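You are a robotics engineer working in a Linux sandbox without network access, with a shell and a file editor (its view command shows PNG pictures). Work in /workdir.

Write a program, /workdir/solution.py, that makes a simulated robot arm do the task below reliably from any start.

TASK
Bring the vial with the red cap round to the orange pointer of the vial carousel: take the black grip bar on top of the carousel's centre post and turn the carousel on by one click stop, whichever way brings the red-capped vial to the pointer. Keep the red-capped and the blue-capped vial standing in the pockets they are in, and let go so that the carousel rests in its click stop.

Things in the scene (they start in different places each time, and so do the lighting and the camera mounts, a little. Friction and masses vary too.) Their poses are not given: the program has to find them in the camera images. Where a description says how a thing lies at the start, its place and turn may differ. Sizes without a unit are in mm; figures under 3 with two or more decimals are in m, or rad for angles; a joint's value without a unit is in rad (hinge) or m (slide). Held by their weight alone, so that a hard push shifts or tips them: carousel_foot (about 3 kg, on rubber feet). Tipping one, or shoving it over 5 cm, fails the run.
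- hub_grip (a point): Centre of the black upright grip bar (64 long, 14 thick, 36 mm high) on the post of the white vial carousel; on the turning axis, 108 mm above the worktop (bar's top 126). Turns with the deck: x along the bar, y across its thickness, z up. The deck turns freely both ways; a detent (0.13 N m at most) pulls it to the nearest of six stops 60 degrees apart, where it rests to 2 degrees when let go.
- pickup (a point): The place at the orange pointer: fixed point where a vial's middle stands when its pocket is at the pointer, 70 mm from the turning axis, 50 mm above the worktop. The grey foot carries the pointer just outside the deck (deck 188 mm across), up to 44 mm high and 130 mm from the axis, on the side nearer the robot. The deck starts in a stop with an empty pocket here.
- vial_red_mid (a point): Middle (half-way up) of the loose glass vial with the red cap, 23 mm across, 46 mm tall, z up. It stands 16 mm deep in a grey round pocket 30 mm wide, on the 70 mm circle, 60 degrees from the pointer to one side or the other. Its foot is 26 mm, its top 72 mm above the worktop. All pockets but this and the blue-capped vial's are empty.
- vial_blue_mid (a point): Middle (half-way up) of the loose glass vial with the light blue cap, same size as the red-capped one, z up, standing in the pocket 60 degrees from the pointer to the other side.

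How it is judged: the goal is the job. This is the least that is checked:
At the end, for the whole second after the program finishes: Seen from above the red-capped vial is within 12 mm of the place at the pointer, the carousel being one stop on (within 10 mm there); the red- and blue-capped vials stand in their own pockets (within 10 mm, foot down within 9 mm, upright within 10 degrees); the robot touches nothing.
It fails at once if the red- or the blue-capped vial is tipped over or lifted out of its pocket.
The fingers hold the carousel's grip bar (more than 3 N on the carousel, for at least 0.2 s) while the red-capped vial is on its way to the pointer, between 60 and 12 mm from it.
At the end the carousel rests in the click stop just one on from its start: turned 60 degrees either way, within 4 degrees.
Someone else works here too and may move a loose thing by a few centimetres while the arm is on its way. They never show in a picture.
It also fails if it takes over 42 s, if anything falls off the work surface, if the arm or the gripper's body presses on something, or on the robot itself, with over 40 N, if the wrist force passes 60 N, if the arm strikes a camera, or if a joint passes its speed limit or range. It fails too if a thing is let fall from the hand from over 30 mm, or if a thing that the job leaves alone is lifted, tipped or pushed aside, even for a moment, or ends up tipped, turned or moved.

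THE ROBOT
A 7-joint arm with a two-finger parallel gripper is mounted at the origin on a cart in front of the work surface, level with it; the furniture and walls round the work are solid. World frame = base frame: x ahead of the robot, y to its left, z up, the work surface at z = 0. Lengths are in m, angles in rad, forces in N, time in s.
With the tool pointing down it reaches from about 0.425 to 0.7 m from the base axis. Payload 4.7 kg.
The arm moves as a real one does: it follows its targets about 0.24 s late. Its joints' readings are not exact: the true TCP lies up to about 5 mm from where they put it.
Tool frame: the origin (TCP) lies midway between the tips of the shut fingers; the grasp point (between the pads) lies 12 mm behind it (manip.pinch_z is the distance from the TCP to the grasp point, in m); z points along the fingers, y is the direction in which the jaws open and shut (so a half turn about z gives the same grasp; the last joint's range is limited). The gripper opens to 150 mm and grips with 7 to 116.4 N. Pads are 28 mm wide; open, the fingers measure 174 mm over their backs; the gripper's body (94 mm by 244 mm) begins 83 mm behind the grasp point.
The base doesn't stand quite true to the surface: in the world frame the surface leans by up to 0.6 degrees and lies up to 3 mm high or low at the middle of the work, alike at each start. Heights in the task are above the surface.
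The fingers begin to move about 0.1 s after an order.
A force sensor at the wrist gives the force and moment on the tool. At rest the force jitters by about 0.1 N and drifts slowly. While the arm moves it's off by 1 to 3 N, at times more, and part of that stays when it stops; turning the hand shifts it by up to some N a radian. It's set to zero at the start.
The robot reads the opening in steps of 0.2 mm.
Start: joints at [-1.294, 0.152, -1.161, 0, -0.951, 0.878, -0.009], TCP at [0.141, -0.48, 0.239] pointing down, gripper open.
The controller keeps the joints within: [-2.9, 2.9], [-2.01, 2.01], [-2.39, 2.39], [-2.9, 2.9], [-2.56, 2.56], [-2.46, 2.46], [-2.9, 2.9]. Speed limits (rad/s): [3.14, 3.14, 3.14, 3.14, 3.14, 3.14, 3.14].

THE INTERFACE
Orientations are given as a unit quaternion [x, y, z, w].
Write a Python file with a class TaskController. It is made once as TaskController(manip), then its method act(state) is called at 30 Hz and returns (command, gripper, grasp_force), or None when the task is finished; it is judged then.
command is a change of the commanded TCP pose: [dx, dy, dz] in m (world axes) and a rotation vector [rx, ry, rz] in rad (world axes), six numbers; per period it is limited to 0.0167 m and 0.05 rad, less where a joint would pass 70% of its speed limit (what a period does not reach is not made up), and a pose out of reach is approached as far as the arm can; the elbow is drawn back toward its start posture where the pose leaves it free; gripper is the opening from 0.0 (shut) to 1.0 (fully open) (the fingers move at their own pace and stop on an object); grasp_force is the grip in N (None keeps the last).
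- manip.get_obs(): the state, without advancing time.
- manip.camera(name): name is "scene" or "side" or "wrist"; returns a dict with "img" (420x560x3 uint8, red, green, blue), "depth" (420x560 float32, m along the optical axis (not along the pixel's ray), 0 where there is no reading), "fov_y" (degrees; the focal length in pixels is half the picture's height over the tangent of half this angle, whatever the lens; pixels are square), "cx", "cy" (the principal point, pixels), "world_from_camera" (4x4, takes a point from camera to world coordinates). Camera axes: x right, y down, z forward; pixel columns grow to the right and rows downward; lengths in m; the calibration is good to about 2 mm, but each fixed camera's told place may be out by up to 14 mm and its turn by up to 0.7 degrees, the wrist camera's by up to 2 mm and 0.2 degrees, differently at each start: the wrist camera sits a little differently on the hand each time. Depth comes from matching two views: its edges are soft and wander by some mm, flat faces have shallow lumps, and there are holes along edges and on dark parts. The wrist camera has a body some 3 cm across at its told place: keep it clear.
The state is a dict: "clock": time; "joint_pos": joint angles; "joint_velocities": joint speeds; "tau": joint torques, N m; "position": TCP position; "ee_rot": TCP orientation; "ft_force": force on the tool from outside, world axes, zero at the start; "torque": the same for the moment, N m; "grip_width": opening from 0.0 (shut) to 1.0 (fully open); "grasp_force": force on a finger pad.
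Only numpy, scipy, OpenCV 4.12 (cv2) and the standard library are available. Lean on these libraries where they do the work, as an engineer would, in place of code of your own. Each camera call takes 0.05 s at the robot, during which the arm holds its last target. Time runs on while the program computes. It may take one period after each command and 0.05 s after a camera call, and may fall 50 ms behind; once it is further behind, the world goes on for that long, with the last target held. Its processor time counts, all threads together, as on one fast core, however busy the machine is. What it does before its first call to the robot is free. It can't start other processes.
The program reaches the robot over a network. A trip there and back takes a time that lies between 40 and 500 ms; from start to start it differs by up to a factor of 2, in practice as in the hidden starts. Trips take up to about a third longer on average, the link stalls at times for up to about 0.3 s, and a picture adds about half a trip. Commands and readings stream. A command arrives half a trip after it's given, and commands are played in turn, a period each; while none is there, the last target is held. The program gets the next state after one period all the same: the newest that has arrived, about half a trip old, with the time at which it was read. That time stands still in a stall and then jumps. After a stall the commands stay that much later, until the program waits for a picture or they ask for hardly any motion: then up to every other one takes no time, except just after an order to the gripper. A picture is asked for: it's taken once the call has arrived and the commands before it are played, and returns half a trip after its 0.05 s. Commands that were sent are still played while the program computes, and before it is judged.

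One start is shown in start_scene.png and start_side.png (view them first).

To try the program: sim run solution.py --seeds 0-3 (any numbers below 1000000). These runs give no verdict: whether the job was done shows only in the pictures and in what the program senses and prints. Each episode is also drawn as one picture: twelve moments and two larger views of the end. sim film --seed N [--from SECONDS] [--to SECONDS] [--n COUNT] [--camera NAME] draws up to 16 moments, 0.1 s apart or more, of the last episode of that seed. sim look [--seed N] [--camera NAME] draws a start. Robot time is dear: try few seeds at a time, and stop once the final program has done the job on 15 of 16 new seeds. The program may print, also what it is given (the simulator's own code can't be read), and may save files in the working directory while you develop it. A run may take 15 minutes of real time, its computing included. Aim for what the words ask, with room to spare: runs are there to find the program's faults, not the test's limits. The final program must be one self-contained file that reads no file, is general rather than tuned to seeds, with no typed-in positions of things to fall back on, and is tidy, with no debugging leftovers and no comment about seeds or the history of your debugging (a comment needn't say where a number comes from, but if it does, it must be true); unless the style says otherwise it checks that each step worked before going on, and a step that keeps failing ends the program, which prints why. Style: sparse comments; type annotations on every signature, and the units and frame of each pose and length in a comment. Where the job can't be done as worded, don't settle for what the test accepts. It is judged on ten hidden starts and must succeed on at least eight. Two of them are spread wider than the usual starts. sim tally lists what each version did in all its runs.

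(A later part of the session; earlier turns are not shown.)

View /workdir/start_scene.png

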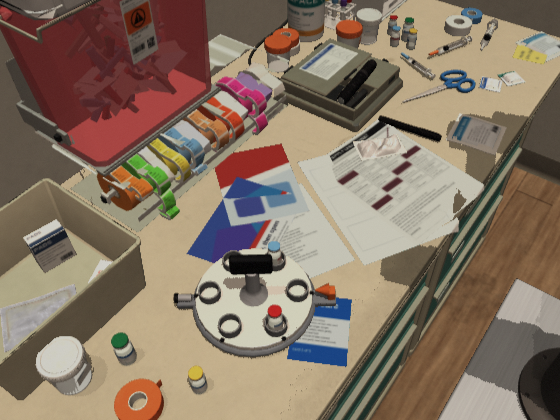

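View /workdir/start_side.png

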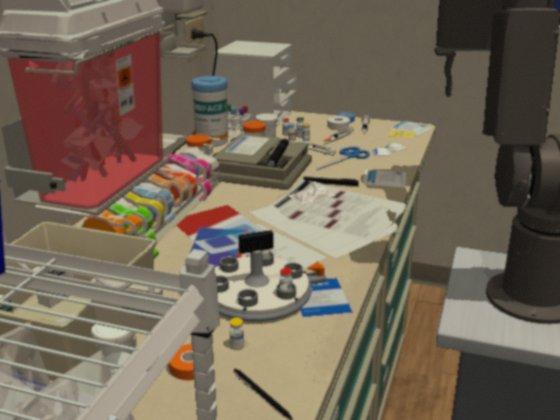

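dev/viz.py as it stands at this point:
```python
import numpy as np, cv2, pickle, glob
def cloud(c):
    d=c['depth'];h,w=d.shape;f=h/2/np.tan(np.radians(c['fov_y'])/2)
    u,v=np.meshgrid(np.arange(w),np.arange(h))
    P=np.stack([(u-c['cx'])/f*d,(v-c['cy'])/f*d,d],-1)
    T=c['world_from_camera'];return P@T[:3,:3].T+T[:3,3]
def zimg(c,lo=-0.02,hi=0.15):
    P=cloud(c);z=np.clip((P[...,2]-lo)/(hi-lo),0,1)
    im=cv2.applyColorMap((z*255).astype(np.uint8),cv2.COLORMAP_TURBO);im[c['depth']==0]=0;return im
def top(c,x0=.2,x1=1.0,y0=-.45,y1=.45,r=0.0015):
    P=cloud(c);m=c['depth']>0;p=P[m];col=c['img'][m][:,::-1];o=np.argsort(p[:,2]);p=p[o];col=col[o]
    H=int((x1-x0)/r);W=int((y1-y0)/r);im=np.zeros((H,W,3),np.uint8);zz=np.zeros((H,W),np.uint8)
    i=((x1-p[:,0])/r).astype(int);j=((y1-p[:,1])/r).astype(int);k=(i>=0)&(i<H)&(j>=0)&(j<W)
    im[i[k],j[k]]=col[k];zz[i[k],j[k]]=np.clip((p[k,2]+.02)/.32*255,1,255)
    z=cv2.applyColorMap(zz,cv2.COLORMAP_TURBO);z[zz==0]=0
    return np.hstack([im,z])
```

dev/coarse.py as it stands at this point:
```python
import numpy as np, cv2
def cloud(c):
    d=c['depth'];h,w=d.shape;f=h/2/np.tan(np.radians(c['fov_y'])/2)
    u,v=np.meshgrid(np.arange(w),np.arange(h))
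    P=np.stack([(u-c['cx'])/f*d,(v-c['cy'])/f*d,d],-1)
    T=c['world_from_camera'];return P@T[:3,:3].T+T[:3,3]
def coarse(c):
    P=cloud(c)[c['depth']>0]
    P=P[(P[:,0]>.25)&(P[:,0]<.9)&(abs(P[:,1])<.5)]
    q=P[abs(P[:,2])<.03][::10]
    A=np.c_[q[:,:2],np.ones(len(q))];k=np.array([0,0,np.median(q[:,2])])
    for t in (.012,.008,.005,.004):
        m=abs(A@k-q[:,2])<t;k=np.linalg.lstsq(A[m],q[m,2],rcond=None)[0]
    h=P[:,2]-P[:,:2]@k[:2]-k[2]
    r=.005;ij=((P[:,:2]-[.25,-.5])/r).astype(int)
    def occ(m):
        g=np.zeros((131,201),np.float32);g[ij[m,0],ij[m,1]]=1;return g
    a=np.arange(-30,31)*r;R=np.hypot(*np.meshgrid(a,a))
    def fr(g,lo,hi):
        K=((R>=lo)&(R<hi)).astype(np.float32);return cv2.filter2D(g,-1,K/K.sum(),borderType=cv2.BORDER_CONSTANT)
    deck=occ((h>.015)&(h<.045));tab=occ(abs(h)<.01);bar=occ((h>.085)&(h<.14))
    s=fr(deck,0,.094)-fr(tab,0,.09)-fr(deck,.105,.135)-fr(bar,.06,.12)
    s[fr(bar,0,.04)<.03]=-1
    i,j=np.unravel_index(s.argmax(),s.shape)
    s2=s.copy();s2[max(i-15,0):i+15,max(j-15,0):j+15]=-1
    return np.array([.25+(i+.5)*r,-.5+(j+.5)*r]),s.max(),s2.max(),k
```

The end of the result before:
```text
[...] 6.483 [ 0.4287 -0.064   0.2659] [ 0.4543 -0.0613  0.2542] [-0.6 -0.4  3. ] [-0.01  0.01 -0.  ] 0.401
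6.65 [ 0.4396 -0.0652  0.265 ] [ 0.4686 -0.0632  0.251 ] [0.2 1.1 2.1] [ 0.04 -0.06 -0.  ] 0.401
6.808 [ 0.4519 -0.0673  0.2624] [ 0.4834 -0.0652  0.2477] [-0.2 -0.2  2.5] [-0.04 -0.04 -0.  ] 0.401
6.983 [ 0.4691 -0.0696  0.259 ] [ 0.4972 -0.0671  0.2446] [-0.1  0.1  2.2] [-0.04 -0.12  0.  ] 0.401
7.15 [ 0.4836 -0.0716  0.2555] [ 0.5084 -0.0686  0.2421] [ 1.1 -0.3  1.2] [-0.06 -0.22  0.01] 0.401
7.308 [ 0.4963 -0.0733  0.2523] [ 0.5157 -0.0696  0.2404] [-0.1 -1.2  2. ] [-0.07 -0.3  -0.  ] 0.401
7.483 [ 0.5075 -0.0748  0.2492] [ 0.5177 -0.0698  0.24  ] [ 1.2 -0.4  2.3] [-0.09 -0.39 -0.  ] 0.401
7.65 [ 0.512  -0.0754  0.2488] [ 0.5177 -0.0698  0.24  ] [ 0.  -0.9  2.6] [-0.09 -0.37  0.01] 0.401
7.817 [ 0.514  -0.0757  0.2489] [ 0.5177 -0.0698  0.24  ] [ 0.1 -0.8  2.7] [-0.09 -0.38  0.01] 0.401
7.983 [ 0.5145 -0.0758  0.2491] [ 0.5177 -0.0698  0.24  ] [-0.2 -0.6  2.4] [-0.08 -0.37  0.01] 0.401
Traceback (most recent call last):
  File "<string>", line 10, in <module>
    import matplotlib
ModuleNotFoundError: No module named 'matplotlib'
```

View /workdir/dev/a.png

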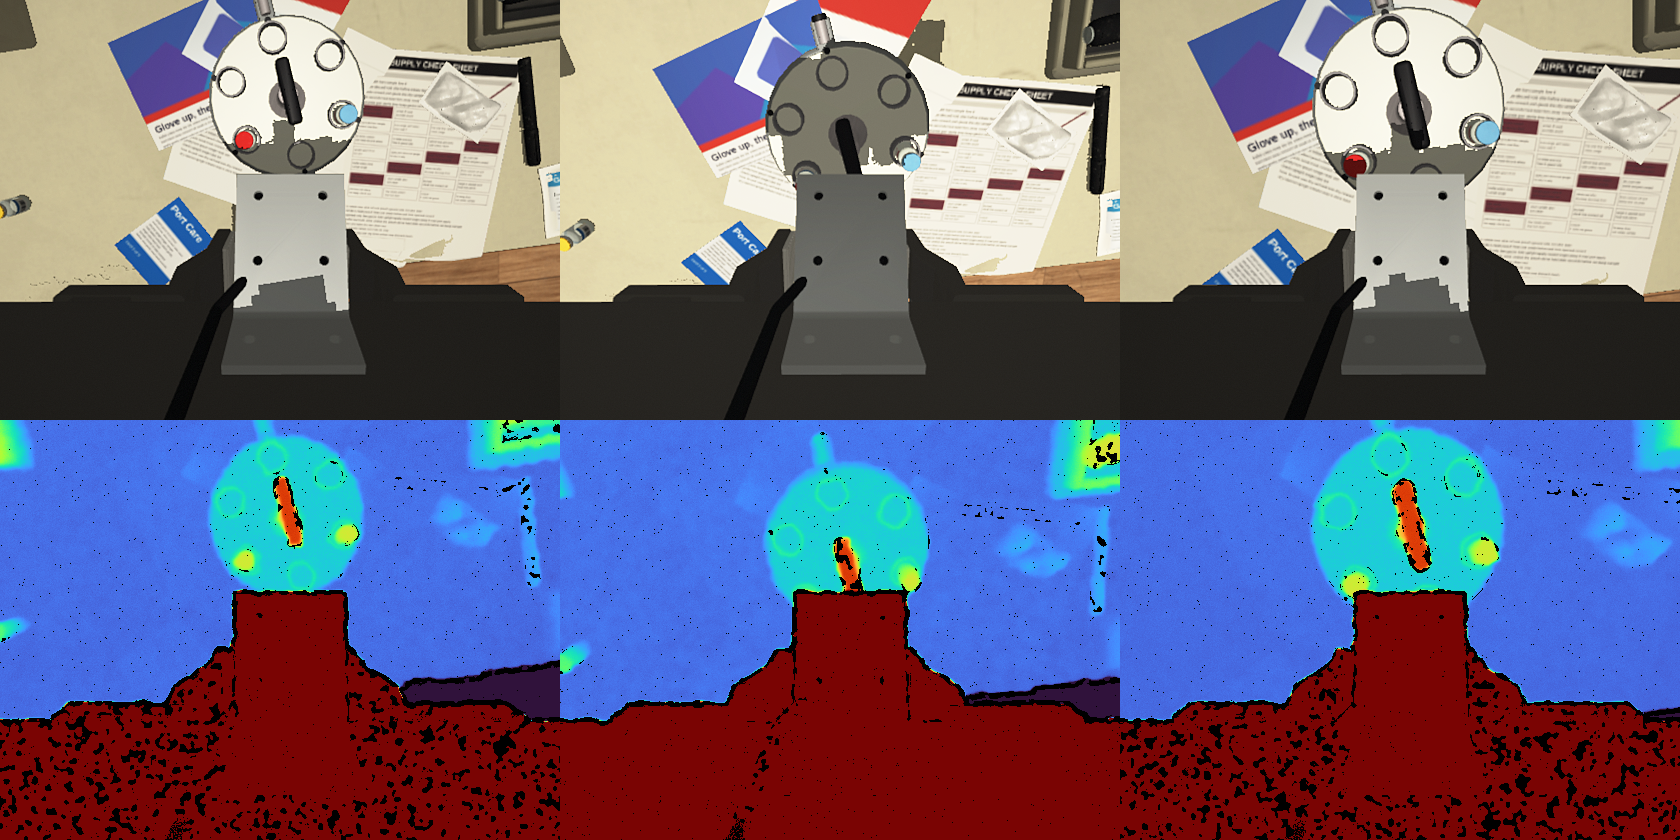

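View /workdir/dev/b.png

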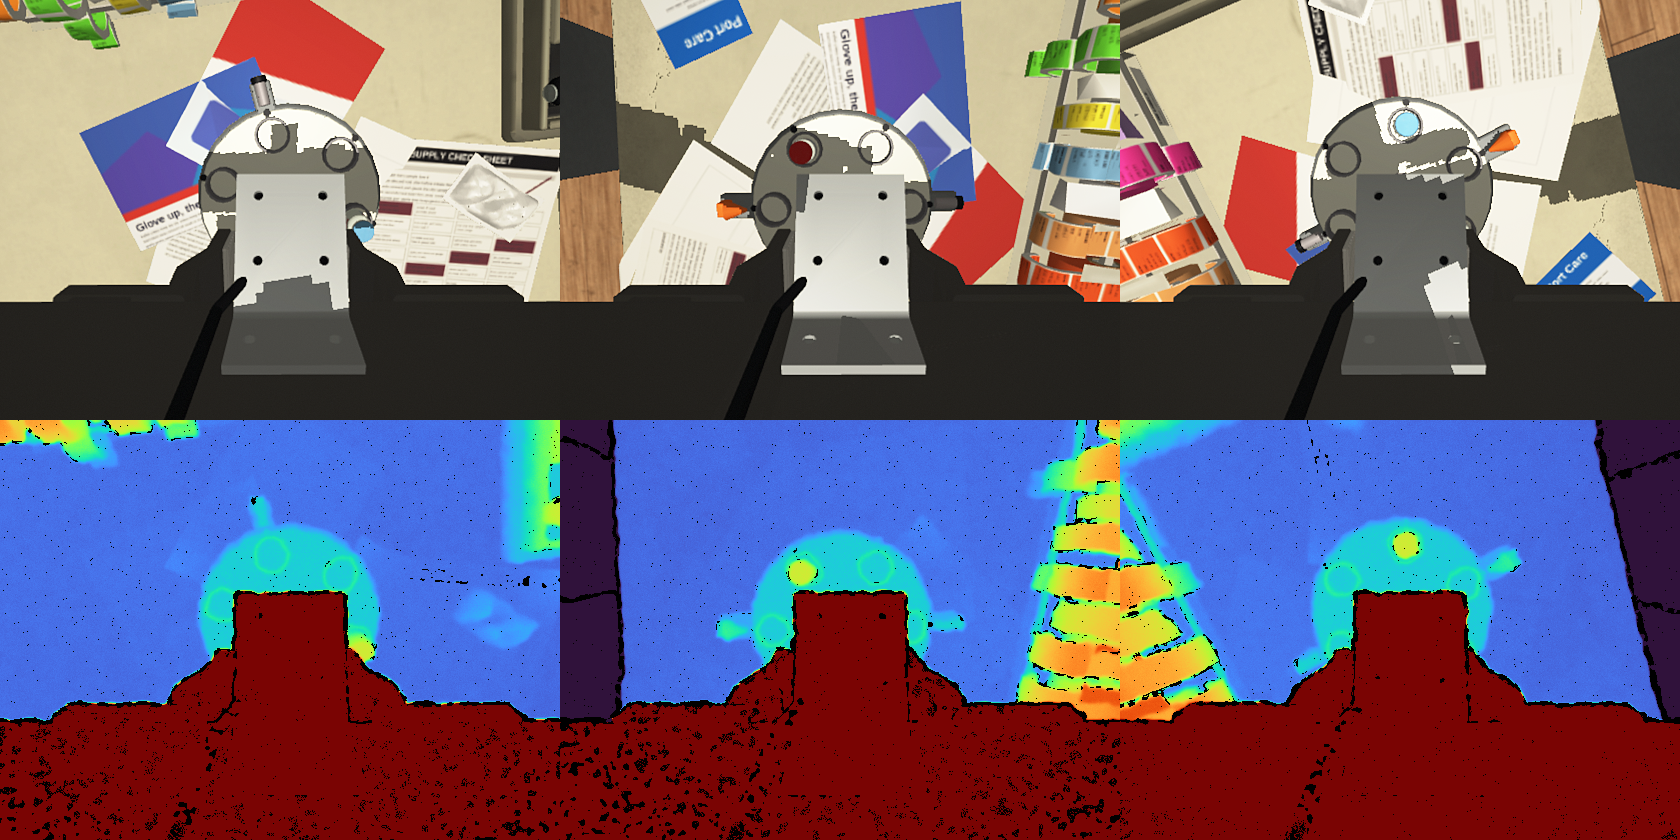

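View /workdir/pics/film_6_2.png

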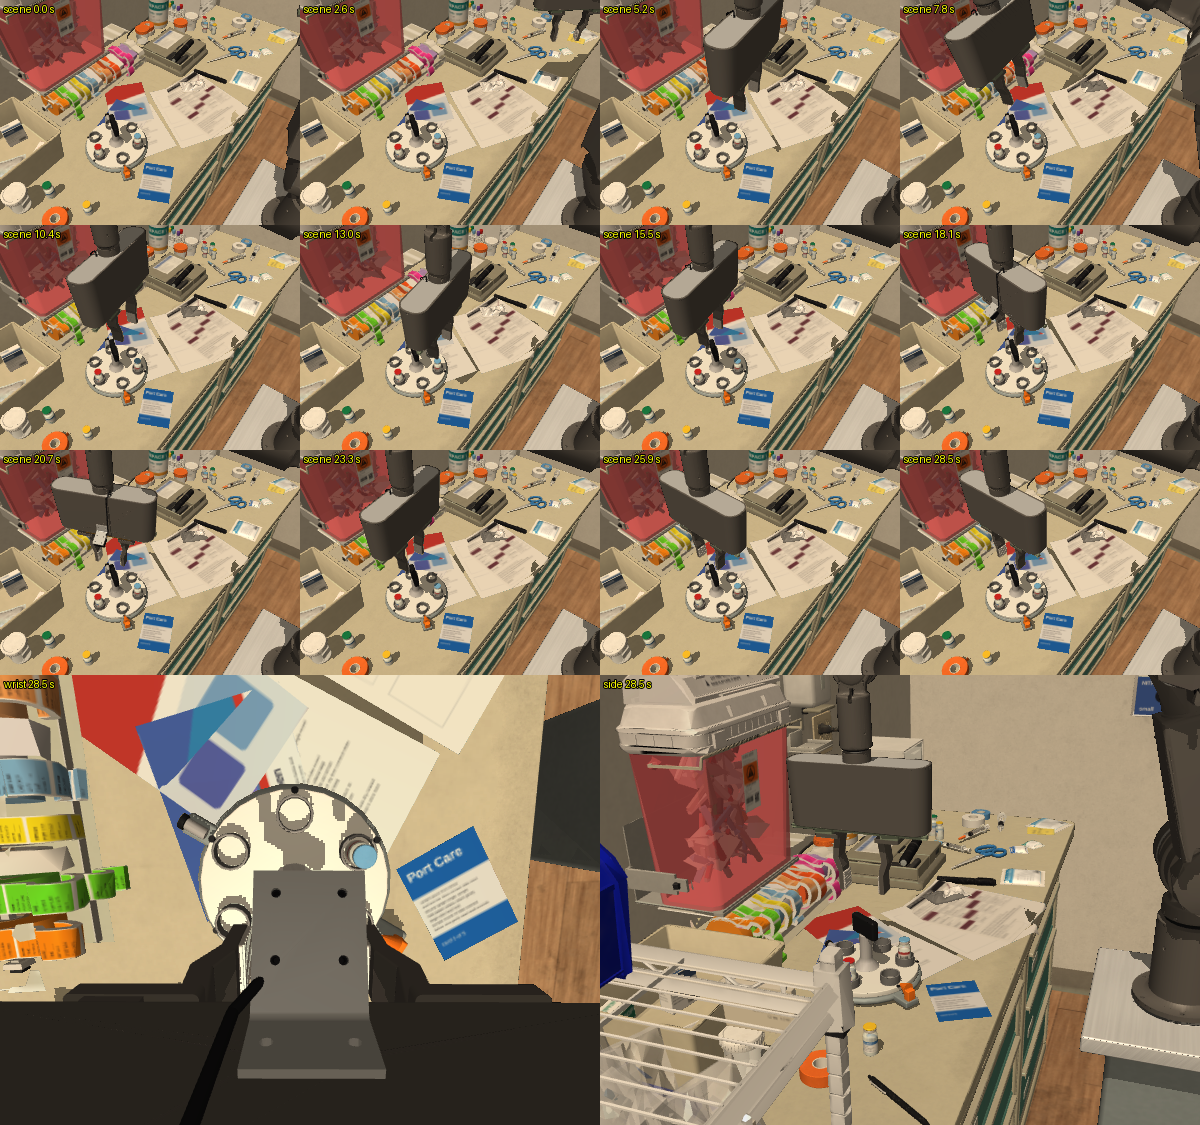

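```bash
cd /workdir/dev; cat > fine.py <<'E'
from viz import *
from scipy.optimize import least_squares
from scipy.spatial.transform import Rotation as Rot
np.set_printoptions(precision=4,suppress=True,linewidth=200)
def fine(c,g):
    P=cloud(c);ok=c['depth']>0;eye=c['world_from_camera'][:3,3]
    r=np.linalg.norm(P[...,:2]-g,axis=-1)
    q=P[ok&(r>.11)&(r<.25)&(abs(P[...,2])<.02)][::5]
    A=np.c_[q[:,:2],np.ones(len(q))];k=np.array([0,0,np.median(q[:,2])])
    for t in (.008,.005,.003,.002):
        m=abs(A@k-q[:,2])<t;k=np.linalg.lstsq(A[m],q[m,2],rcond=None)[0]
    H=lambda P:P[...,2]-P[...,:2]@k[:2]-k[2]
    h=H(P)
    def on(P,z): return eye+(P-eye)*((H(eye)-z)/(H(eye)-H(P)))[...,None]
    hd=np.median(h[ok&(r<.085)&(h>.015)&(h<.04)])
    low=ok&(h<hd/2);hi=ok&(h>=hd/2)&(h<.035)
    K=cv2.getStructuringElement(cv2.MORPH_CROSS,(3,3))
    d=lambda m:cv2.dilate(m.astype(np.uint8),K)>0
    e=((low&d(hi))|(hi&d(low)))&(r<.125)
    E=on(P[e],hd)[:,:2]
    x=np.r_[g,.096]
    for fs in (.005,.002,.001):
        x=least_squares(lambda x:np.linalg.norm(E-x[:2],axis=1)-x[2],x,loss='cauchy',f_scale=fs).x
    res=np.linalg.norm(E-x[:2],axis=1)-x[2]
    r=np.linalg.norm(P[...,:2]-x[:2],axis=-1)
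    b=ok&(r<.045)&(h>.1)&(h<.14)
    out=f"k {k} z@c {k@np.r_[x[:2],1]:.4f} deck {hd:.4f} c {x} in {(abs(res)<.002).sum()}/{len(E)} sd {res[abs(res)<.003].std():.4f}"
    if b.sum()>100:
        B=P[b][:,:2];w,V=np.linalg.eigh(np.cov(B.T))
        out+=f" bar {B.mean(0)-x[:2]} h {np.median(h[b]):.4f} ang {np.degrees(np.arctan(V[1,1]/V[0,1])):.1f} {np.sqrt(12*w)}"
    print(out)
if __name__=='__main__':
  from coarse import coarse
  for f in sorted(glob.glob('p1_*.pkl')):
    log,pics=pickle.load(open(f,'rb'))
    g=coarse(pics[0])[0];print(g)
    for p in pics:
        if p['name']=='wrist': fine(p,g)
    w=[p for p in pics if p['name']=='wrist']
    cv2.imwrite('z_%s.png'%f[-8:-4],np.hstack([cv2.resize(w[0]['img'][:200,180:400,::-1],None,fx=4,fy=4,interpolation=cv2.INTER_CUBIC),cv2.resize(zimg(w[0],0,.06)[:200,180:400],None,fx=4,fy=4,interpolation=0)]))
E
python3 fine.py; ls z_*
```

```text
[ 0.5375 -0.0725]
k [ 0.0033 -0.0005  0.001 ] z@c 0.0028 deck 0.0262 c [ 0.5303 -0.0829  0.0944] in 686/833 sd 0.0011 bar [-0.0005 -0.0001] h 0.1219 ang 6.8 [0.0118 0.0594]
k [0.0034 0.0004 0.0015] z@c 0.0032 deck 0.0262 c [ 0.535  -0.0838  0.0943] in 618/819 sd 0.0011 bar [0.0087 0.0002] h 0.1217 ang 1.9 [0.0161 0.042 ]
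k [ 0.0036 -0.0003  0.0003] z@c 0.0023 deck 0.0261 c [ 0.5313 -0.0833  0.0938] in 799/906 sd 0.0010 bar [ 0.0017 -0.0003] h 0.1224 ang 5.8 [0.0125 0.0594]
k [ 0.0031 -0.      0.001 ] z@c 0.0027 deck 0.0262 c [ 0.5348 -0.0841  0.0936] in 626/847 sd 0.0010
k [ 0.0069 -0.0049 -0.0012] z@c 0.0029 deck 0.0261 c [ 0.5324 -0.0842  0.0941] in 588/811 sd 0.0010
k [ 0.0077  0.0015 -0.0013] z@c 0.0027 deck 0.0262 c [ 0.533  -0.0865  0.0936] in 617/887 sd 0.0011
[0.5325 0.1025]
k [ 0.0062 -0.0069 -0.0051] z@c -0.0024 deck 0.0265 c [0.5323 0.0882 0.0949] in 704/1017 sd 0.0013 bar [0.0009 0.0003] h 0.1227 ang -32.2 [0.0133 0.0596]
k [ 0.0053 -0.0069 -0.0035] z@c -0.0013 deck 0.0265 c [0.5359 0.0882 0.0949] in 643/808 sd 0.0011 bar [0.0007 0.0003] h 0.1223 ang -31.1 [0.0155 0.0605]
k [ 0.0071 -0.0068 -0.0053] z@c -0.0022 deck 0.0264 c [0.5328 0.0884 0.0946] in 732/1008 sd 0.0012 bar [ 0.0002 -0.0002] h 0.1235 ang -33.6 [0.0138 0.0584]
k [ 0.0041 -0.0072 -0.0035] z@c -0.0019 deck 0.0265 c [0.5358 0.0884 0.0945] in 638/790 sd 0.0011
k [ 0.0081 -0.0035 -0.0061] z@c -0.0021 deck 0.0266 c [0.5362 0.089  0.0943] in 588/792 sd 0.0011
k [ 0.0039 -0.0027 -0.0038] z@c -0.0020 deck 0.0264 c [0.5366 0.0896 0.0945] in 646/831 sd 0.0010
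z_6564.png
z_8537.png
```

View /workdir/dev/z_8537.png

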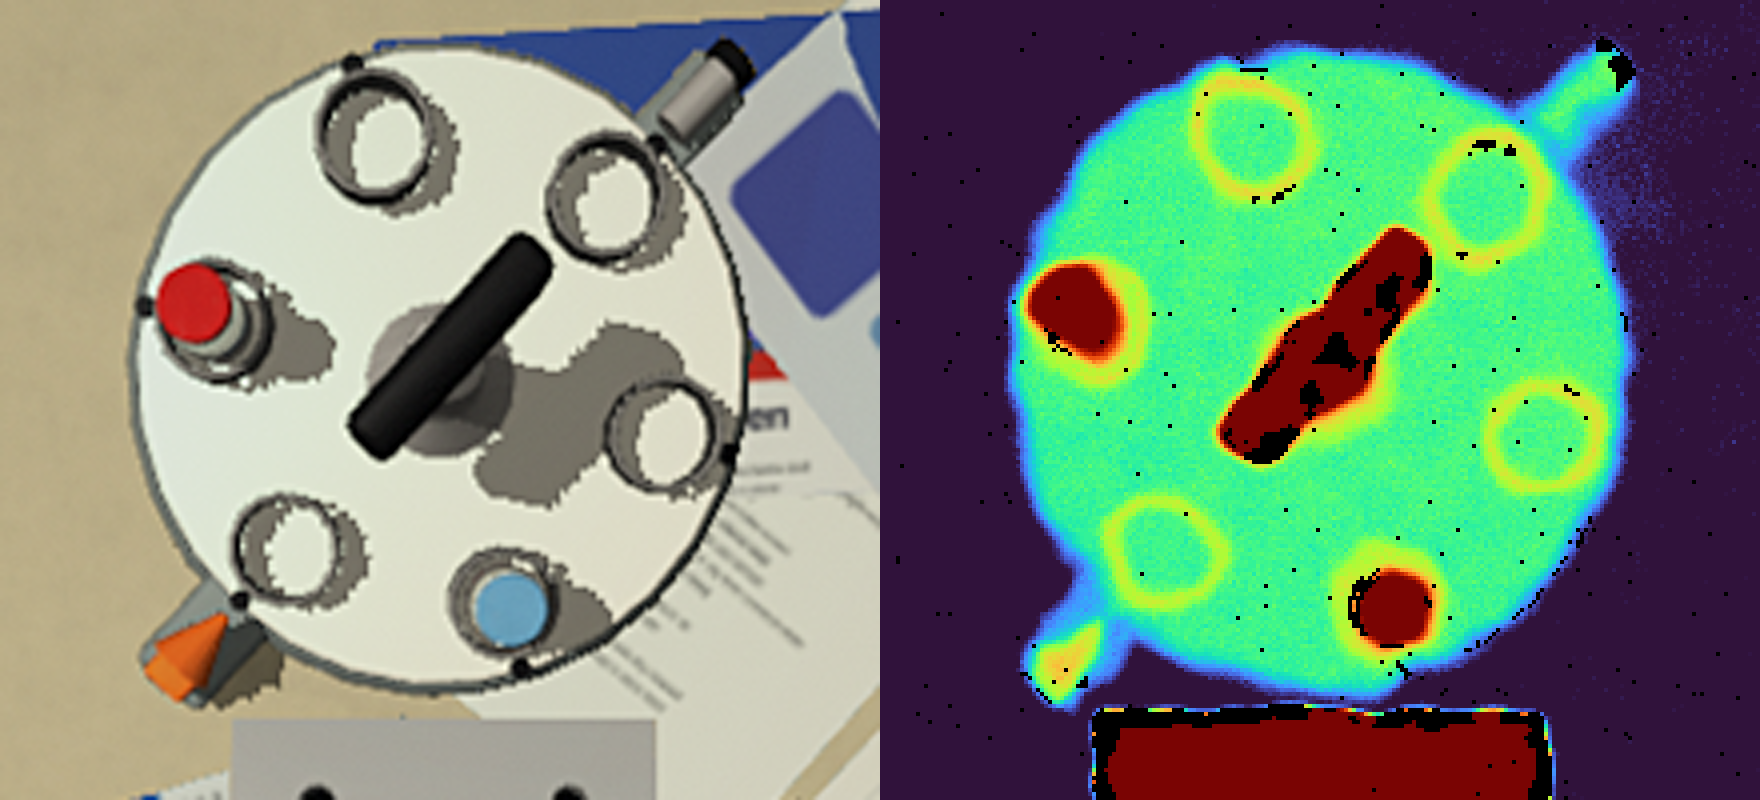

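```bash
cd /workdir; cat > solution.py <<'E'
"""Turn the vial carousel by one click stop so that the red-capped vial is at the pointer.

Lengths are in m, angles in rad, forces in N and times in s. Points and directions are in
the world frame; a "height" is measured from the worktop, a "bearing" or "yaw" about world z
from world x.
"""
from collections import deque
from dataclasses import dataclass
from typing import Any, Callable, Generator, Optional

import cv2
import numpy as np
from scipy.optimize import least_squares
from scipy.spatial.transform import Rotation

Array = np.ndarray
Steps = Generator[Array, None, Any]  # yields one pose change (m, rad, world) per period

PERIOD = 1 / 30  # s
TIME_LIMIT = 42.0  # s
FULL_OPENING = 0.150  # m
REACH = (0.30, 0.80)  # m from the base axis: the zone searched for the carousel

# Carousel: radii from its axis, heights above the worktop (m).
DECK_RADIUS = 0.094
DECK_HEIGHT = 0.026
POCKET_CIRCLE = 0.070
POCKET_RIM_RADIUS = 0.016
POCKET_RIM_HEIGHT = 0.040
CAP_HEIGHT = 0.072
POINTER_RADIUS = 0.130
BAR_TOP = 0.126
BAR_HALF_LENGTH = 0.032
BAR_THICKNESS = 0.014
STOP = np.pi / 3  # rad

# TCP heights above the worktop (m).
VIEW_HEIGHT = 0.270
HOVER_HEIGHT = 0.155
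GRIP_HEIGHT = 0.099
VIEW_OFFSET = 0.115  # m along tool x: brings the deck out from behind the hand's bracket
VIEW_SKEW = 0.9  # rad between tool x and the pointer: does the same for the pointer

OPENING = 0.064  # m
LIGHT_GRIP = 8.0  # N
FIRM_GRIP = 25.0  # N
FORCE_LIMIT = 25.0  # N
GIVE = 0.00025  # m/s of sideways give per N on the tool


class StepFailed(Exception):
    """A step did not have the effect it should have had."""


def wrap(angle: Any, period: float = 2 * np.pi) -> Any:
    return (angle + period / 2) % period - period / 2


def heading(bearing: float) -> Array:
    return np.array([np.cos(bearing), np.sin(bearing), 0.0])


def bearing_of(vector: Array) -> Any:
    return np.arctan2(vector[..., 1], vector[..., 0])


def tool_down(yaw: float, up: Array) -> Rotation:
    """Tool orientation (world) with z against the unit vector `up` and x at bearing `yaw`."""
    y = np.cross(heading(yaw), up)
    y /= np.linalg.norm(y)
    return Rotation.from_matrix(np.column_stack([np.cross(up, y), y, -up]))


@dataclass
class Deck:
    centre: Array  # m, world: middle of the deck's top face
    up: Array  # unit vector, world: the turning axis
    phase: float  # rad: bearing of one of the pockets

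    def axis_point(self, height: float) -> Array:
        """Point on the axis (m, world) at `height` (m) above the worktop."""
        return self.centre + (height - DECK_HEIGHT) * self.up

    def nearest_pocket(self, bearing: float) -> float:
        return bearing + wrap(self.phase - bearing, STOP)


@dataclass
class Survey:
    deck: Deck
    bar: float  # rad: bearing of the bar's end nearer the robot
    red: Array  # m, world: top of the red cap
    blue: Array  # m, world: top of the blue cap
    pointer: Optional[float]  # rad: bearing from the axis; None if it is hidden

    def pocket_of(self, cap: Array) -> float:
        """Bearing (rad) of the pocket under `cap` (m, world)."""
        return self.deck.nearest_pocket(bearing_of(cap - self.deck.axis_point(CAP_HEIGHT)))


class Picture:
    """A colour and depth picture, with each pixel's point (m, world) and height (m)."""

    def __init__(self, shot: dict) -> None:
        depth = shot["depth"]
        rows, cols = np.indices(depth.shape, dtype=np.float32)
        focal = depth.shape[0] / 2 / np.tan(np.radians(shot["fov_y"]) / 2)
        pose = shot["world_from_camera"]
        rays = np.dstack([(cols - shot["cx"]) / focal, (rows - shot["cy"]) / focal, np.ones_like(rows)])
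        self.rgb = shot["img"]
        self.eye = pose[:3, 3]
        self.rays = rays @ pose[:3, :3].T
        self.points = self.eye + self.rays * depth[..., None]
        reach = np.hypot(self.points[..., 0], self.points[..., 1])
        self.usable = (depth > 0) & (reach > REACH[0] - DECK_RADIUS) & (reach < REACH[1] + DECK_RADIUS)
        self.up, self.level = self.fit_worktop()
        self.height = np.where(self.usable, self.points @ self.up - self.level, np.nan)

    def fit_worktop(self) -> tuple[Array, float]:
        """The worktop's unit normal (world) and its distance (m) from the world origin."""
        points = self.points[self.usable & (np.abs(self.points[..., 2]) < 0.04)][::11]
        if len(points) < 300:
            raise StepFailed("the worktop is not in view")
        design = np.column_stack([points[:, :2], np.ones(len(points))])
        plane = np.array([0.0, 0.0, np.percentile(points[:, 2], 35)])
        for band in (0.012, 0.008, 0.005, 0.003):
            near = np.abs(design @ plane - points[:, 2]) < band
            plane = np.linalg.lstsq(design[near], points[near, 2], rcond=None)[0]
        normal = np.array([-plane[0], -plane[1], 1.0])
        return normal / np.linalg.norm(normal), plane[2] / np.linalg.norm(normal)

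    def between(self, low: float, high: float) -> Array:
        return (self.height > low) & (self.height < high)

    def project(self, mask: Array, height: float) -> Array:
        """Where the masked pixels' rays pass `height` (m): points in m, world."""
        rays = self.rays[mask]
        return self.eye + rays * ((height + self.level - self.eye @ self.up) / (rays @ self.up))[:, None]

    def find_deck(self) -> tuple[Array, float]:
        """Rough centre (m, world) of the best deck-sized raised disc, and its score (0 to 1)."""
        cell, half = 0.005, REACH[1] + 0.1  # m
        size = round(2 * half / cell) + 1

        def occupancy(mask: Array) -> Array:
            grid = np.zeros((size, size), np.float32)
            index = np.rint((self.points[mask][:, :2] + half) / cell).astype(int)
            grid[index[:, 0], index[:, 1]] = 1
            return grid

        radius = np.hypot(*np.mgrid[-25:26, -25:26]) * cell
        inside, outside = radius < DECK_RADIUS, (radius > DECK_RADIUS + cell) & (radius < 0.125)
        kernel = (inside / inside.sum() - outside / outside.sum()).astype(np.float32) / 2
        raised = occupancy(self.between(0.016, 0.042)) - occupancy(self.between(-0.01, 0.01))
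        _, score, _, (col, row) = cv2.minMaxLoc(cv2.filter2D(raised, -1, kernel))
        xy = np.array([row, col]) * cell - half
        return np.append(xy, (DECK_HEIGHT + self.level - xy @ self.up[:2]) / self.up[2]), score

    def measure_deck(self) -> Deck:
        """Fit the deck's rim and its pockets, of which the hand may hide half."""
        guess, _ = self.find_deck()
        low, high = self.between(-0.01, DECK_HEIGHT / 2), self.between(DECK_HEIGHT / 2, 0.035)
        cross = cv2.getStructuringElement(cv2.MORPH_CROSS, (3, 3))
        near_low, near_high = (cv2.dilate(m.astype(np.uint8), cross) > 0 for m in (low, high))
        rim = self.project((low & near_high) | (high & near_low), DECK_HEIGHT)[:, :2]
        rim = rim[np.abs(np.linalg.norm(rim - guess[:2], axis=1) - DECK_RADIUS) < 0.02]
        if len(rim) < 100:
            raise StepFailed("the deck's rim is not in view")

        def misfit(xy: Array) -> Array:
            return np.linalg.norm(rim - xy, axis=1) - DECK_RADIUS

        xy = guess[:2]
        for scale in (0.004, 0.0015):
            xy = least_squares(misfit, xy, loss="cauchy", f_scale=scale).x
        sectors = np.floor(np.degrees(bearing_of(rim[np.abs(misfit(xy)) < 0.003] - xy)) / 10)
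        if len(np.unique(sectors)) < 12:
            raise StepFailed("too little of the deck's rim is in view")
        shift = xy - guess[:2]
        deck = Deck(guess + np.append(shift, -shift @ self.up[:2]), self.up, 0.0)

        walls = self.project(self.between(0.031, 0.045), POCKET_RIM_HEIGHT) - deck.axis_point(POCKET_RIM_HEIGHT)
        walls = walls[np.linalg.norm(walls, axis=1) < DECK_RADIUS]
        phases = np.linspace(0, STOP, 120, endpoint=False)
        folded = np.linalg.norm(walls, axis=1) * np.exp(1j * wrap(bearing_of(walls) - phases[:, None], STOP))
        gap = np.abs(folded - POCKET_CIRCLE) - POCKET_RIM_RADIUS
        deck.phase = phases[np.exp(-0.5 * (gap / 0.003) ** 2).sum(axis=1).argmax()]
        return deck

    def find_cap(self, deck: Deck, coloured: Array, name: str) -> Array:
        """Top (m, world) of the cap that has the masked colour and stands over a pocket."""
        tops = self.project(coloured & self.between(CAP_HEIGHT - 0.015, CAP_HEIGHT + 0.012), CAP_HEIGHT)
        pockets = [deck.axis_point(CAP_HEIGHT) + POCKET_CIRCLE * heading(deck.phase + k * STOP) for k in range(6)]
        cap = max((tops[np.linalg.norm(tops - pocket, axis=1) < 0.018] for pocket in pockets), key=len)
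        if len(cap) < 30:
            raise StepFailed(f"no {name}-capped vial is seen standing in a pocket")
        return cap.mean(axis=0)

    def survey(self, deck: Deck) -> Survey:
        red, green, blue = np.moveaxis(self.rgb.astype(np.float32) + 1, -1, 0)
        bar = self.project(self.between(BAR_TOP - 0.025, BAR_TOP + 0.01), BAR_TOP) - deck.axis_point(BAR_TOP)
        bar = bar[np.linalg.norm(bar, axis=1) < BAR_HALF_LENGTH + 0.008]
        if len(bar) < 60:
            raise StepFailed("the grip bar is not in view")
        along = np.angle(np.sum((bar[:, 0] + 1j * bar[:, 1]) ** 2)) / 2
        homeward = bearing_of(-deck.centre)
        along = homeward + wrap(along - homeward, np.pi)
        if abs(deck.nearest_pocket(along) - along) < 0.1:
            along = deck.nearest_pocket(along)

        orange = (red > 1.3 * green) & (green > 1.4 * blue) & self.between(0.018, 0.05)
        tip = self.points[orange] - deck.centre
        tip = tip[np.abs(np.linalg.norm(tip, axis=1) - (DECK_RADIUS + POINTER_RADIUS) / 2) < 0.025]
        return Survey(
            deck,
            along,
            self.find_cap(deck, (red > 2 * green) & (red > 2 * blue), "red"),
            self.find_cap(deck, (blue > 1.08 * red) & (green > red), "blue"),
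            bearing_of(tip.mean(axis=0)) if len(tip) > 40 else None,
        )


class TaskController:
    def __init__(self, manip: Any) -> None:
        self.manip = manip
        self.state: dict = {}
        self.recent: deque = deque(maxlen=40)
        self.position = np.zeros(3)  # m, world: commanded TCP position
        self.rotation = Rotation.identity()  # world: commanded TCP orientation
        self.opening = OPENING  # m
        self.grip = LIGHT_GRIP  # N
        self.force_zero = np.zeros(3)  # N, world
        self.steps = self.run()

    def act(self, state: dict) -> Optional[tuple[Array, float, float]]:
        self.state = state
        if not self.recent or state["clock"] > self.recent[-1]["clock"]:
            self.recent.append(state)
        command = next(self.steps, None)
        if command is None:
            return None
        return command, self.opening / FULL_OPENING, self.grip

    # Sensing

    def last(self, span: float) -> list[dict]:
        """The newest readings, reaching back at least `span` s where there are that many."""
        readings = []
        for reading in reversed(self.recent):
            readings.append(reading)
            if reading["clock"] <= self.state["clock"] - span:
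                break
        return readings

    def force(self, span: float = 0.1) -> Array:
        """Contact force on the tool (N, world), averaged over `span` s."""
        return np.mean([reading["ft_force"] for reading in self.last(span)], axis=0) - self.force_zero

    def zero_force(self) -> None:
        self.force_zero = self.force_zero + self.force(0.25)

    def width(self) -> float:
        """Gap between the fingers (m)."""
        return self.state["grip_width"] * FULL_OPENING

    def is_still(self) -> bool:
        then = self.last(0.15)[-1]
        turn = Rotation.from_quat(self.state["ee_rot"]) * Rotation.from_quat(then["ee_rot"]).inv()
        return np.linalg.norm(self.state["position"] - then["position"]) < 0.0004 and turn.magnitude() < 0.002

    def is_within(self, distance: float, angle: float) -> bool:
        turn = Rotation.from_quat(self.state["ee_rot"]) * self.rotation.inv()
        return np.linalg.norm(self.state["position"] - self.position) < distance and turn.magnitude() < angle

    # Motion

    def step_to(self, position: Array, rotation: Rotation) -> Array:
        """The command that takes the commanded TCP pose to this one (m, world)."""
        command = np.concatenate([position - self.position, (rotation * self.rotation.inv()).as_rotvec()])
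        self.position, self.rotation = position, rotation
        return command

    def adopt_measured_pose(self) -> None:
        self.position = np.array(self.state["position"])
        self.rotation = Rotation.from_quat(self.state["ee_rot"])

    def wait_for(self, done: Callable[[], bool], timeout: float, complaint: str) -> Steps:
        deadline = self.state["clock"] + timeout
        while not done():
            if self.state["clock"] > deadline:
                raise StepFailed(complaint)
            yield np.zeros(6)

    def move(self, position: Array, rotation: Rotation, speed: float = 0.2, guarded: bool = False) -> Steps:
        """Move the TCP round the base to a pose (m, world) at a mean `speed` (m/s) or less."""
        def polar(point: Array) -> Array:
            return np.array([np.hypot(point[0], point[1]), bearing_of(point), point[2]])

        start, goal, start_rotation = polar(self.position), polar(position), self.rotation
        turn = (rotation * start_rotation.inv()).as_rotvec()
        duration = 0.3 + max(np.linalg.norm(position - self.position) / speed, np.linalg.norm(turn) / 0.8)
        for t in np.linspace(0, 1, int(duration / PERIOD) + 1)[1:]:
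            if guarded and np.linalg.norm(self.force()) > 10:
                raise StepFailed("the fingers met something on the way down")
            share = t * t * (3 - 2 * t)
            radius, bearing, z = start + share * (goal - start)
            yield self.step_to(radius * heading(bearing) + [0, 0, z], Rotation.from_rotvec(share * turn) * start_rotation)

    def settle(self, distance: float = 0.003, angle: float = 0.01) -> Steps:
        """Wait until the arm rests within `distance` (m) and `angle` (rad) of its target."""
        yield from self.wait_for(lambda: self.is_within(distance, angle) and self.is_still(), 3.0,
                                 "the arm did not reach its target")

    def comply(self, rotation: Rotation, deadband: float) -> Array:
        """One command that gives way to sideways force above `deadband` (N)."""
        force = self.force()
        if np.linalg.norm(force) > FORCE_LIMIT:
            raise StepFailed("the carousel pushes back too hard")
        force[2] = 0.0
        size = max(np.linalg.norm(force), 1e-6)
        return self.step_to(self.position + force / size * max(size - deadband, 0.0) * GIVE * PERIOD, rotation)

    def relax(self, deadband: float, timeout: float) -> Steps:
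        """Give way until the arm is at rest with about `deadband` (N) of sideways force, or less."""
        deadline = self.state["clock"] + timeout
        while self.state["clock"] < deadline:
            if self.is_within(0.01, 0.01) and self.is_still() and np.linalg.norm(self.force(0.25)[:2]) < deadband + 1:
                return
            yield self.comply(self.rotation, deadband)

    # The job

    def locate(self) -> Array:
        """Rough centre of the deck (m, world) from the fixed cameras."""
        for name in ("scene", "side"):
            centre, score = Picture(self.manip.camera(name)).find_deck()
            if score > 0.35:
                return centre
        raise StepFailed("the fixed cameras do not show the carousel")

    def look(self, centre: Array, pointer: Optional[float]) -> Steps:
        """Survey the carousel near `centre` (m, world) with the wrist camera."""
        for retries in (1, 0):
            yaw = bearing_of(-centre)
            if pointer is not None:
                yaw = pointer + np.copysign(max(abs(wrap(yaw - pointer)), VIEW_SKEW), wrap(yaw - pointer))
            place = np.append(centre[:2], VIEW_HEIGHT) + VIEW_OFFSET * heading(yaw)
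            yield from self.move(place, tool_down(yaw, np.array([0.0, 0.0, 1.0])))
            yield from self.settle(0.025, 0.05)
            self.adopt_measured_pose()
            picture = Picture(self.manip.camera("wrist"))
            deck = picture.measure_deck()
            if np.linalg.norm(deck.centre[:2] - centre[:2]) < 0.03 or not retries:
                return picture.survey(deck)
            centre = deck.centre

    def remeasure(self, expected: Deck, tolerance: float) -> Deck:
        """Measure the deck from over its axis; it must be within `tolerance` (m) of where it was."""
        deck = Picture(self.manip.camera("wrist")).measure_deck()
        if np.linalg.norm(deck.centre - expected.centre) > tolerance or abs(wrap(deck.phase - expected.phase, STOP)) > 0.08:
            raise StepFailed("the carousel has been moved")
        return deck

    def straddle_bar(self, survey: Survey) -> Steps:
        """Bring the open fingers down on either side of the bar; returns the deck as seen there."""
        deck = survey.deck
        yield from self.move(deck.axis_point(HOVER_HEIGHT), tool_down(survey.bar, deck.up), 0.15)
        yield from self.settle()
        self.zero_force()
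        deck = self.remeasure(deck, 0.012)
        rotation = tool_down(survey.bar, deck.up)
        yield from self.move(deck.axis_point(GRIP_HEIGHT), rotation, 0.05, guarded=True)
        yield from self.settle()
        deck = self.remeasure(deck, 0.008)
        yield from self.move(deck.axis_point(GRIP_HEIGHT), rotation, 0.02, guarded=True)
        yield from self.settle()
        return deck

    def take_bar(self) -> Steps:
        """Close slowly and lightly, let the bar centre the hand, then grip firmly."""
        self.opening = BAR_THICKNESS + 0.014
        yield from self.wait_for(lambda: self.width() < self.opening + 0.002, 2.0, "the fingers do not close")
        self.zero_force()
        while self.opening > BAR_THICKNESS - 0.004:
            self.opening -= 0.012 * PERIOD
            yield self.comply(self.rotation, 1.0)
        self.opening = 0.0
        yield from self.relax(1.0, 2.0)
        self.grip = FIRM_GRIP
        yield from self.wait_for(lambda: self.state["grasp_force"] > FIRM_GRIP / 2, 2.0, "the fingers hold nothing")
        yield from self.relax(1.0, 1.5)
        self.check_hold()

    def check_hold(self) -> None:
        if abs(self.width() - BAR_THICKNESS) > 0.004 or self.state["grasp_force"] < FIRM_GRIP / 4:
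            raise StepFailed(f"the bar is not held squarely (fingers {self.width() * 1000:.1f} mm apart)")

    def turn(self, angle: float, axis: Array) -> Steps:
        """Turn the held bar by `angle` (rad) about the unit vector `axis` (world)."""
        start = self.rotation
        for t in np.linspace(0, 1, int(3.5 / PERIOD) + 1)[1:]:
            self.check_hold()
            yield self.comply(Rotation.from_rotvec(t * t * (3 - 2 * t) * angle * axis) * start, 2.0)
        yield from self.relax(2.0, 2.5)
        self.check_hold()

    def let_go(self) -> Steps:
        """Open the fingers and lift them straight up, clear of the bar."""
        self.opening, self.grip = OPENING, LIGHT_GRIP
        yield from self.wait_for(lambda: self.width() > OPENING - 0.01, 2.5, "the fingers do not open")
        rise = HOVER_HEIGHT + 0.01 - self.position[2]
        if rise > 0:
            yield from self.move(self.position + [0, 0, rise], self.rotation, 0.1)

    def do_job(self) -> Steps:
        centre: Optional[Array] = None  # m, world
        pointer: Optional[float] = None  # rad; remembered once the deck may have been turned
        failures = 0
        while True:
            try:
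                if centre is None:
                    centre = self.locate()
                target, centre = centre, None
                survey = yield from self.look(target, pointer)
                centre = survey.deck.centre
                red, blue = survey.pocket_of(survey.red), survey.pocket_of(survey.blue)
                if abs(abs(wrap(blue - red)) - 2 * STOP) > STOP / 2:
                    raise StepFailed("the vials are not two pockets apart")
                goal = red + wrap(blue - red) / 2 if pointer is None else pointer
                if survey.pointer is not None and abs(wrap(survey.pointer - goal)) > STOP / 4:
                    raise StepFailed("the pointer is not at the expected pocket")
                angle = wrap(goal - red)
                if abs(angle) < np.radians(3):
                    print(f"done: the red-capped vial's pocket is {np.degrees(abs(angle)):.1f} degrees from the pointer")
                    return
                if self.state["clock"] > TIME_LIMIT - 16:
                    print("stopped: there is no time left to turn the carousel")
                    return
                deck = yield from self.straddle_bar(survey)
                yield from self.take_bar()
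                pointer = goal
                yield from self.turn(angle, deck.up)
            except StepFailed as failure:
                failures += 1
                print(f"{'trying again' if failures < 4 else 'stopped'}: {failure}")
            yield from self.let_go()
            if failures >= 4:
                return

    def run(self) -> Steps:
        self.adopt_measured_pose()
        try:
            for command in self.do_job():
                if self.state["clock"] > TIME_LIMIT - 1.5:
                    raise StepFailed("the time is up")
                yield command
        except StepFailed as failure:
            print(f"stopped: {failure}")
E
cat > dev/wrap_tail.py <<'E'

import pickle as _pk, time as _tm
class _M:
    def __init__(s,m,o): s.m=m;s.o=o;s.pinch_z=m.pinch_z
    def camera(s,n):
        c=s.m.camera(n);d=dict(c);d['name']=n;d['state']=s.o.state;s.o._pics.append(d);return c
    def get_obs(s): return s.m.get_obs()
_Base=TaskController
class TaskController(_Base):
    def __init__(s,m):
        s._pics=[];s._log=[];super().__init__(_M(m,s))
    def _phase(s):
        g=s.steps.gi_frame and s.steps;names=[]
        import gc
        g=s._job
        while g is not None and hasattr(g,'gi_code'):
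            names.append(g.gi_code.co_name);g=g.gi_yieldfrom
        return '/'.join(names[1:])
    def do_job(s):
        s._job=super().do_job();return s._job
    def act(s,st):
        r=super().act(st)
        s._log.append((st,s.position.copy(),s.rotation.as_quat(),s.opening,s._phase(),s.force_zero.copy()))
        if r is None:
            s.manip.camera('scene')
            n='/workdir/dev/r_%d.pkl'%(_tm.time()*1000);_pk.dump((s._log,s._pics),open(n,'wb'));print(n)
        return r
E
cd dev; cat > offline.py <<'E'
import sys;sys.path.insert(0,'..')
from solution import *
import pickle,glob,time
np.set_printoptions(precision=4,suppress=True,linewidth=200)
for f in sorted(glob.glob('p0_*.pkl')):
    d=pickle.load(open(f,'rb'))
    for n in ('scene','side'):
        t=time.process_time();print(n,Picture(d[n]).find_deck(),round(time.process_time()-t,3))
for f in sorted(glob.glob('p1_*.pkl')):
    log,pics=pickle.load(open(f,'rb'))
    for p in pics:
        t=time.process_time();P=Picture(p)
        if p['name']!='wrist': print(p['name'],P.find_deck());continue
        try:
            d=P.measure_deck();print(P.find_deck()[1],d.centre,d.up,np.degrees(d.phase).round(1),round(time.process_time()-t,3))
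            s=P.survey(d);print('    ',np.degrees([s.bar,bearing_of(s.red-d.centre),bearing_of(s.blue-d.centre),s.pointer or np.nan]),np.linalg.norm((s.red-d.centre)[:2]))
        except StepFailed as e: print('    ',e)
E
python3 offline.py
```

```text
scene (array([ 0.54  , -0.075 ,  0.0299]), 0.6610666513442993) 0.336
side (array([ 0.535 , -0.08  ,  0.0431]), 0.5802974700927734) 0.108
scene (array([0.53  , 0.025 , 0.0187]), 0.6848911046981812) 0.287
side (array([0.515 , 0.02  , 0.0244]), 0.4730176329612732) 0.112
scene (array([0.535 , 0.1   , 0.0141]), 0.7886267900466919) 0.136
side (array([0.535 , 0.1   , 0.0174]), 0.3826006054878235) 0.121
scene (array([ 0.49  , -0.055 ,  0.0228]), 0.7230828404426575) 0.261
side (array([ 0.49 , -0.04 ,  0.003]), 0.5570878386497498) 0.111
scene (array([ 0.54 , -0.075,  0.03 ]), 0.6603124737739563)
0.8233946561813354 [ 0.5305 -0.0829  0.0287] [-0.0049  0.0004  1.    ] 6.5 0.282
     [ 186.5     126.5952 -113.3342       nan] 0.06771511726146527
scene (array([ 0.54 , -0.075,  0.03 ]), 0.6568094491958618)
0.7182165384292603 [ 0.5353 -0.0838  0.0292] [-0.0046 -0.0001  1.    ] 6.0 0.241
     no red-capped vial is seen standing in a pocket
0.7527412176132202 [ 0.5311 -0.0833  0.0283] [-0.0052  0.0008  1.    ] 6.5 0.263
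     [ 186.5     125.2649 -113.6622       nan] 0.06742520213702519
0.5356658101081848 [ 0.5344 -0.0842  0.0286] [-0.0035  0.0003  1.    ] 6.5 0.269
     the grip bar is not in view
scene (array([ 0.54  , -0.075 ,  0.0301]), 0.6580581665039062)
side (array([ 0.53 , -0.08 ,  0.043]), 0.5664355158805847)
0.47199371457099915 [ 0.5323 -0.0841  0.029 ] [-0.0073  0.005   1.    ] 7.0 0.254
     the grip bar is not in view
0.5256621241569519 [ 0.5332 -0.0861  0.0287] [-0.0083 -0.0023  1.    ] 6.5 0.231
     the grip bar is not in view
scene (array([ 0.535, -0.075,  0.03 ]), 0.646518886089325)
scene (array([0.535 , 0.105 , 0.0142]), 0.7717291712760925)
0.8236897587776184 [0.5326 0.0881 0.0236] [-0.006   0.0056  1.    ] 27.0 0.241
     [-213.       86.5554 -151.9593  146.806 ] 0.07056431435379656
scene (array([0.535 , 0.1   , 0.0142]), 0.7756475210189819)
0.7044501900672913 [0.537  0.0882 0.0247] [-0.0055  0.0056  1.    ] 26.5 0.237
     no blue-capped vial is seen standing in a pocket
0.7187408208847046 [0.5336 0.0885 0.0239] [-0.0068  0.0062  1.    ] 27.0 0.231
     [-213.       87.215  -151.9337  147.2705] 0.07033315226185724
0.5552438497543335 [0.5366 0.0882 0.0241] [-0.0056  0.0062  1.    ] 27.0 0.187
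     the grip bar is not in view
scene (array([0.535 , 0.1   , 0.0141]), 0.7566950917243958)
side (array([0.535 , 0.1   , 0.0179]), 0.377201110124588)
0.4948645532131195 [0.5359 0.0894 0.0241] [-0.0096  0.0036  0.9999] 26.0 0.241
     the grip bar is not in view
0.5517763495445251 [0.5366 0.089  0.0241] [-0.0048  0.0025  1.    ] 27.5 0.22
     the grip bar is not in view
scene (array([0.535 , 0.105 , 0.0144]), 0.7613075375556946)
```

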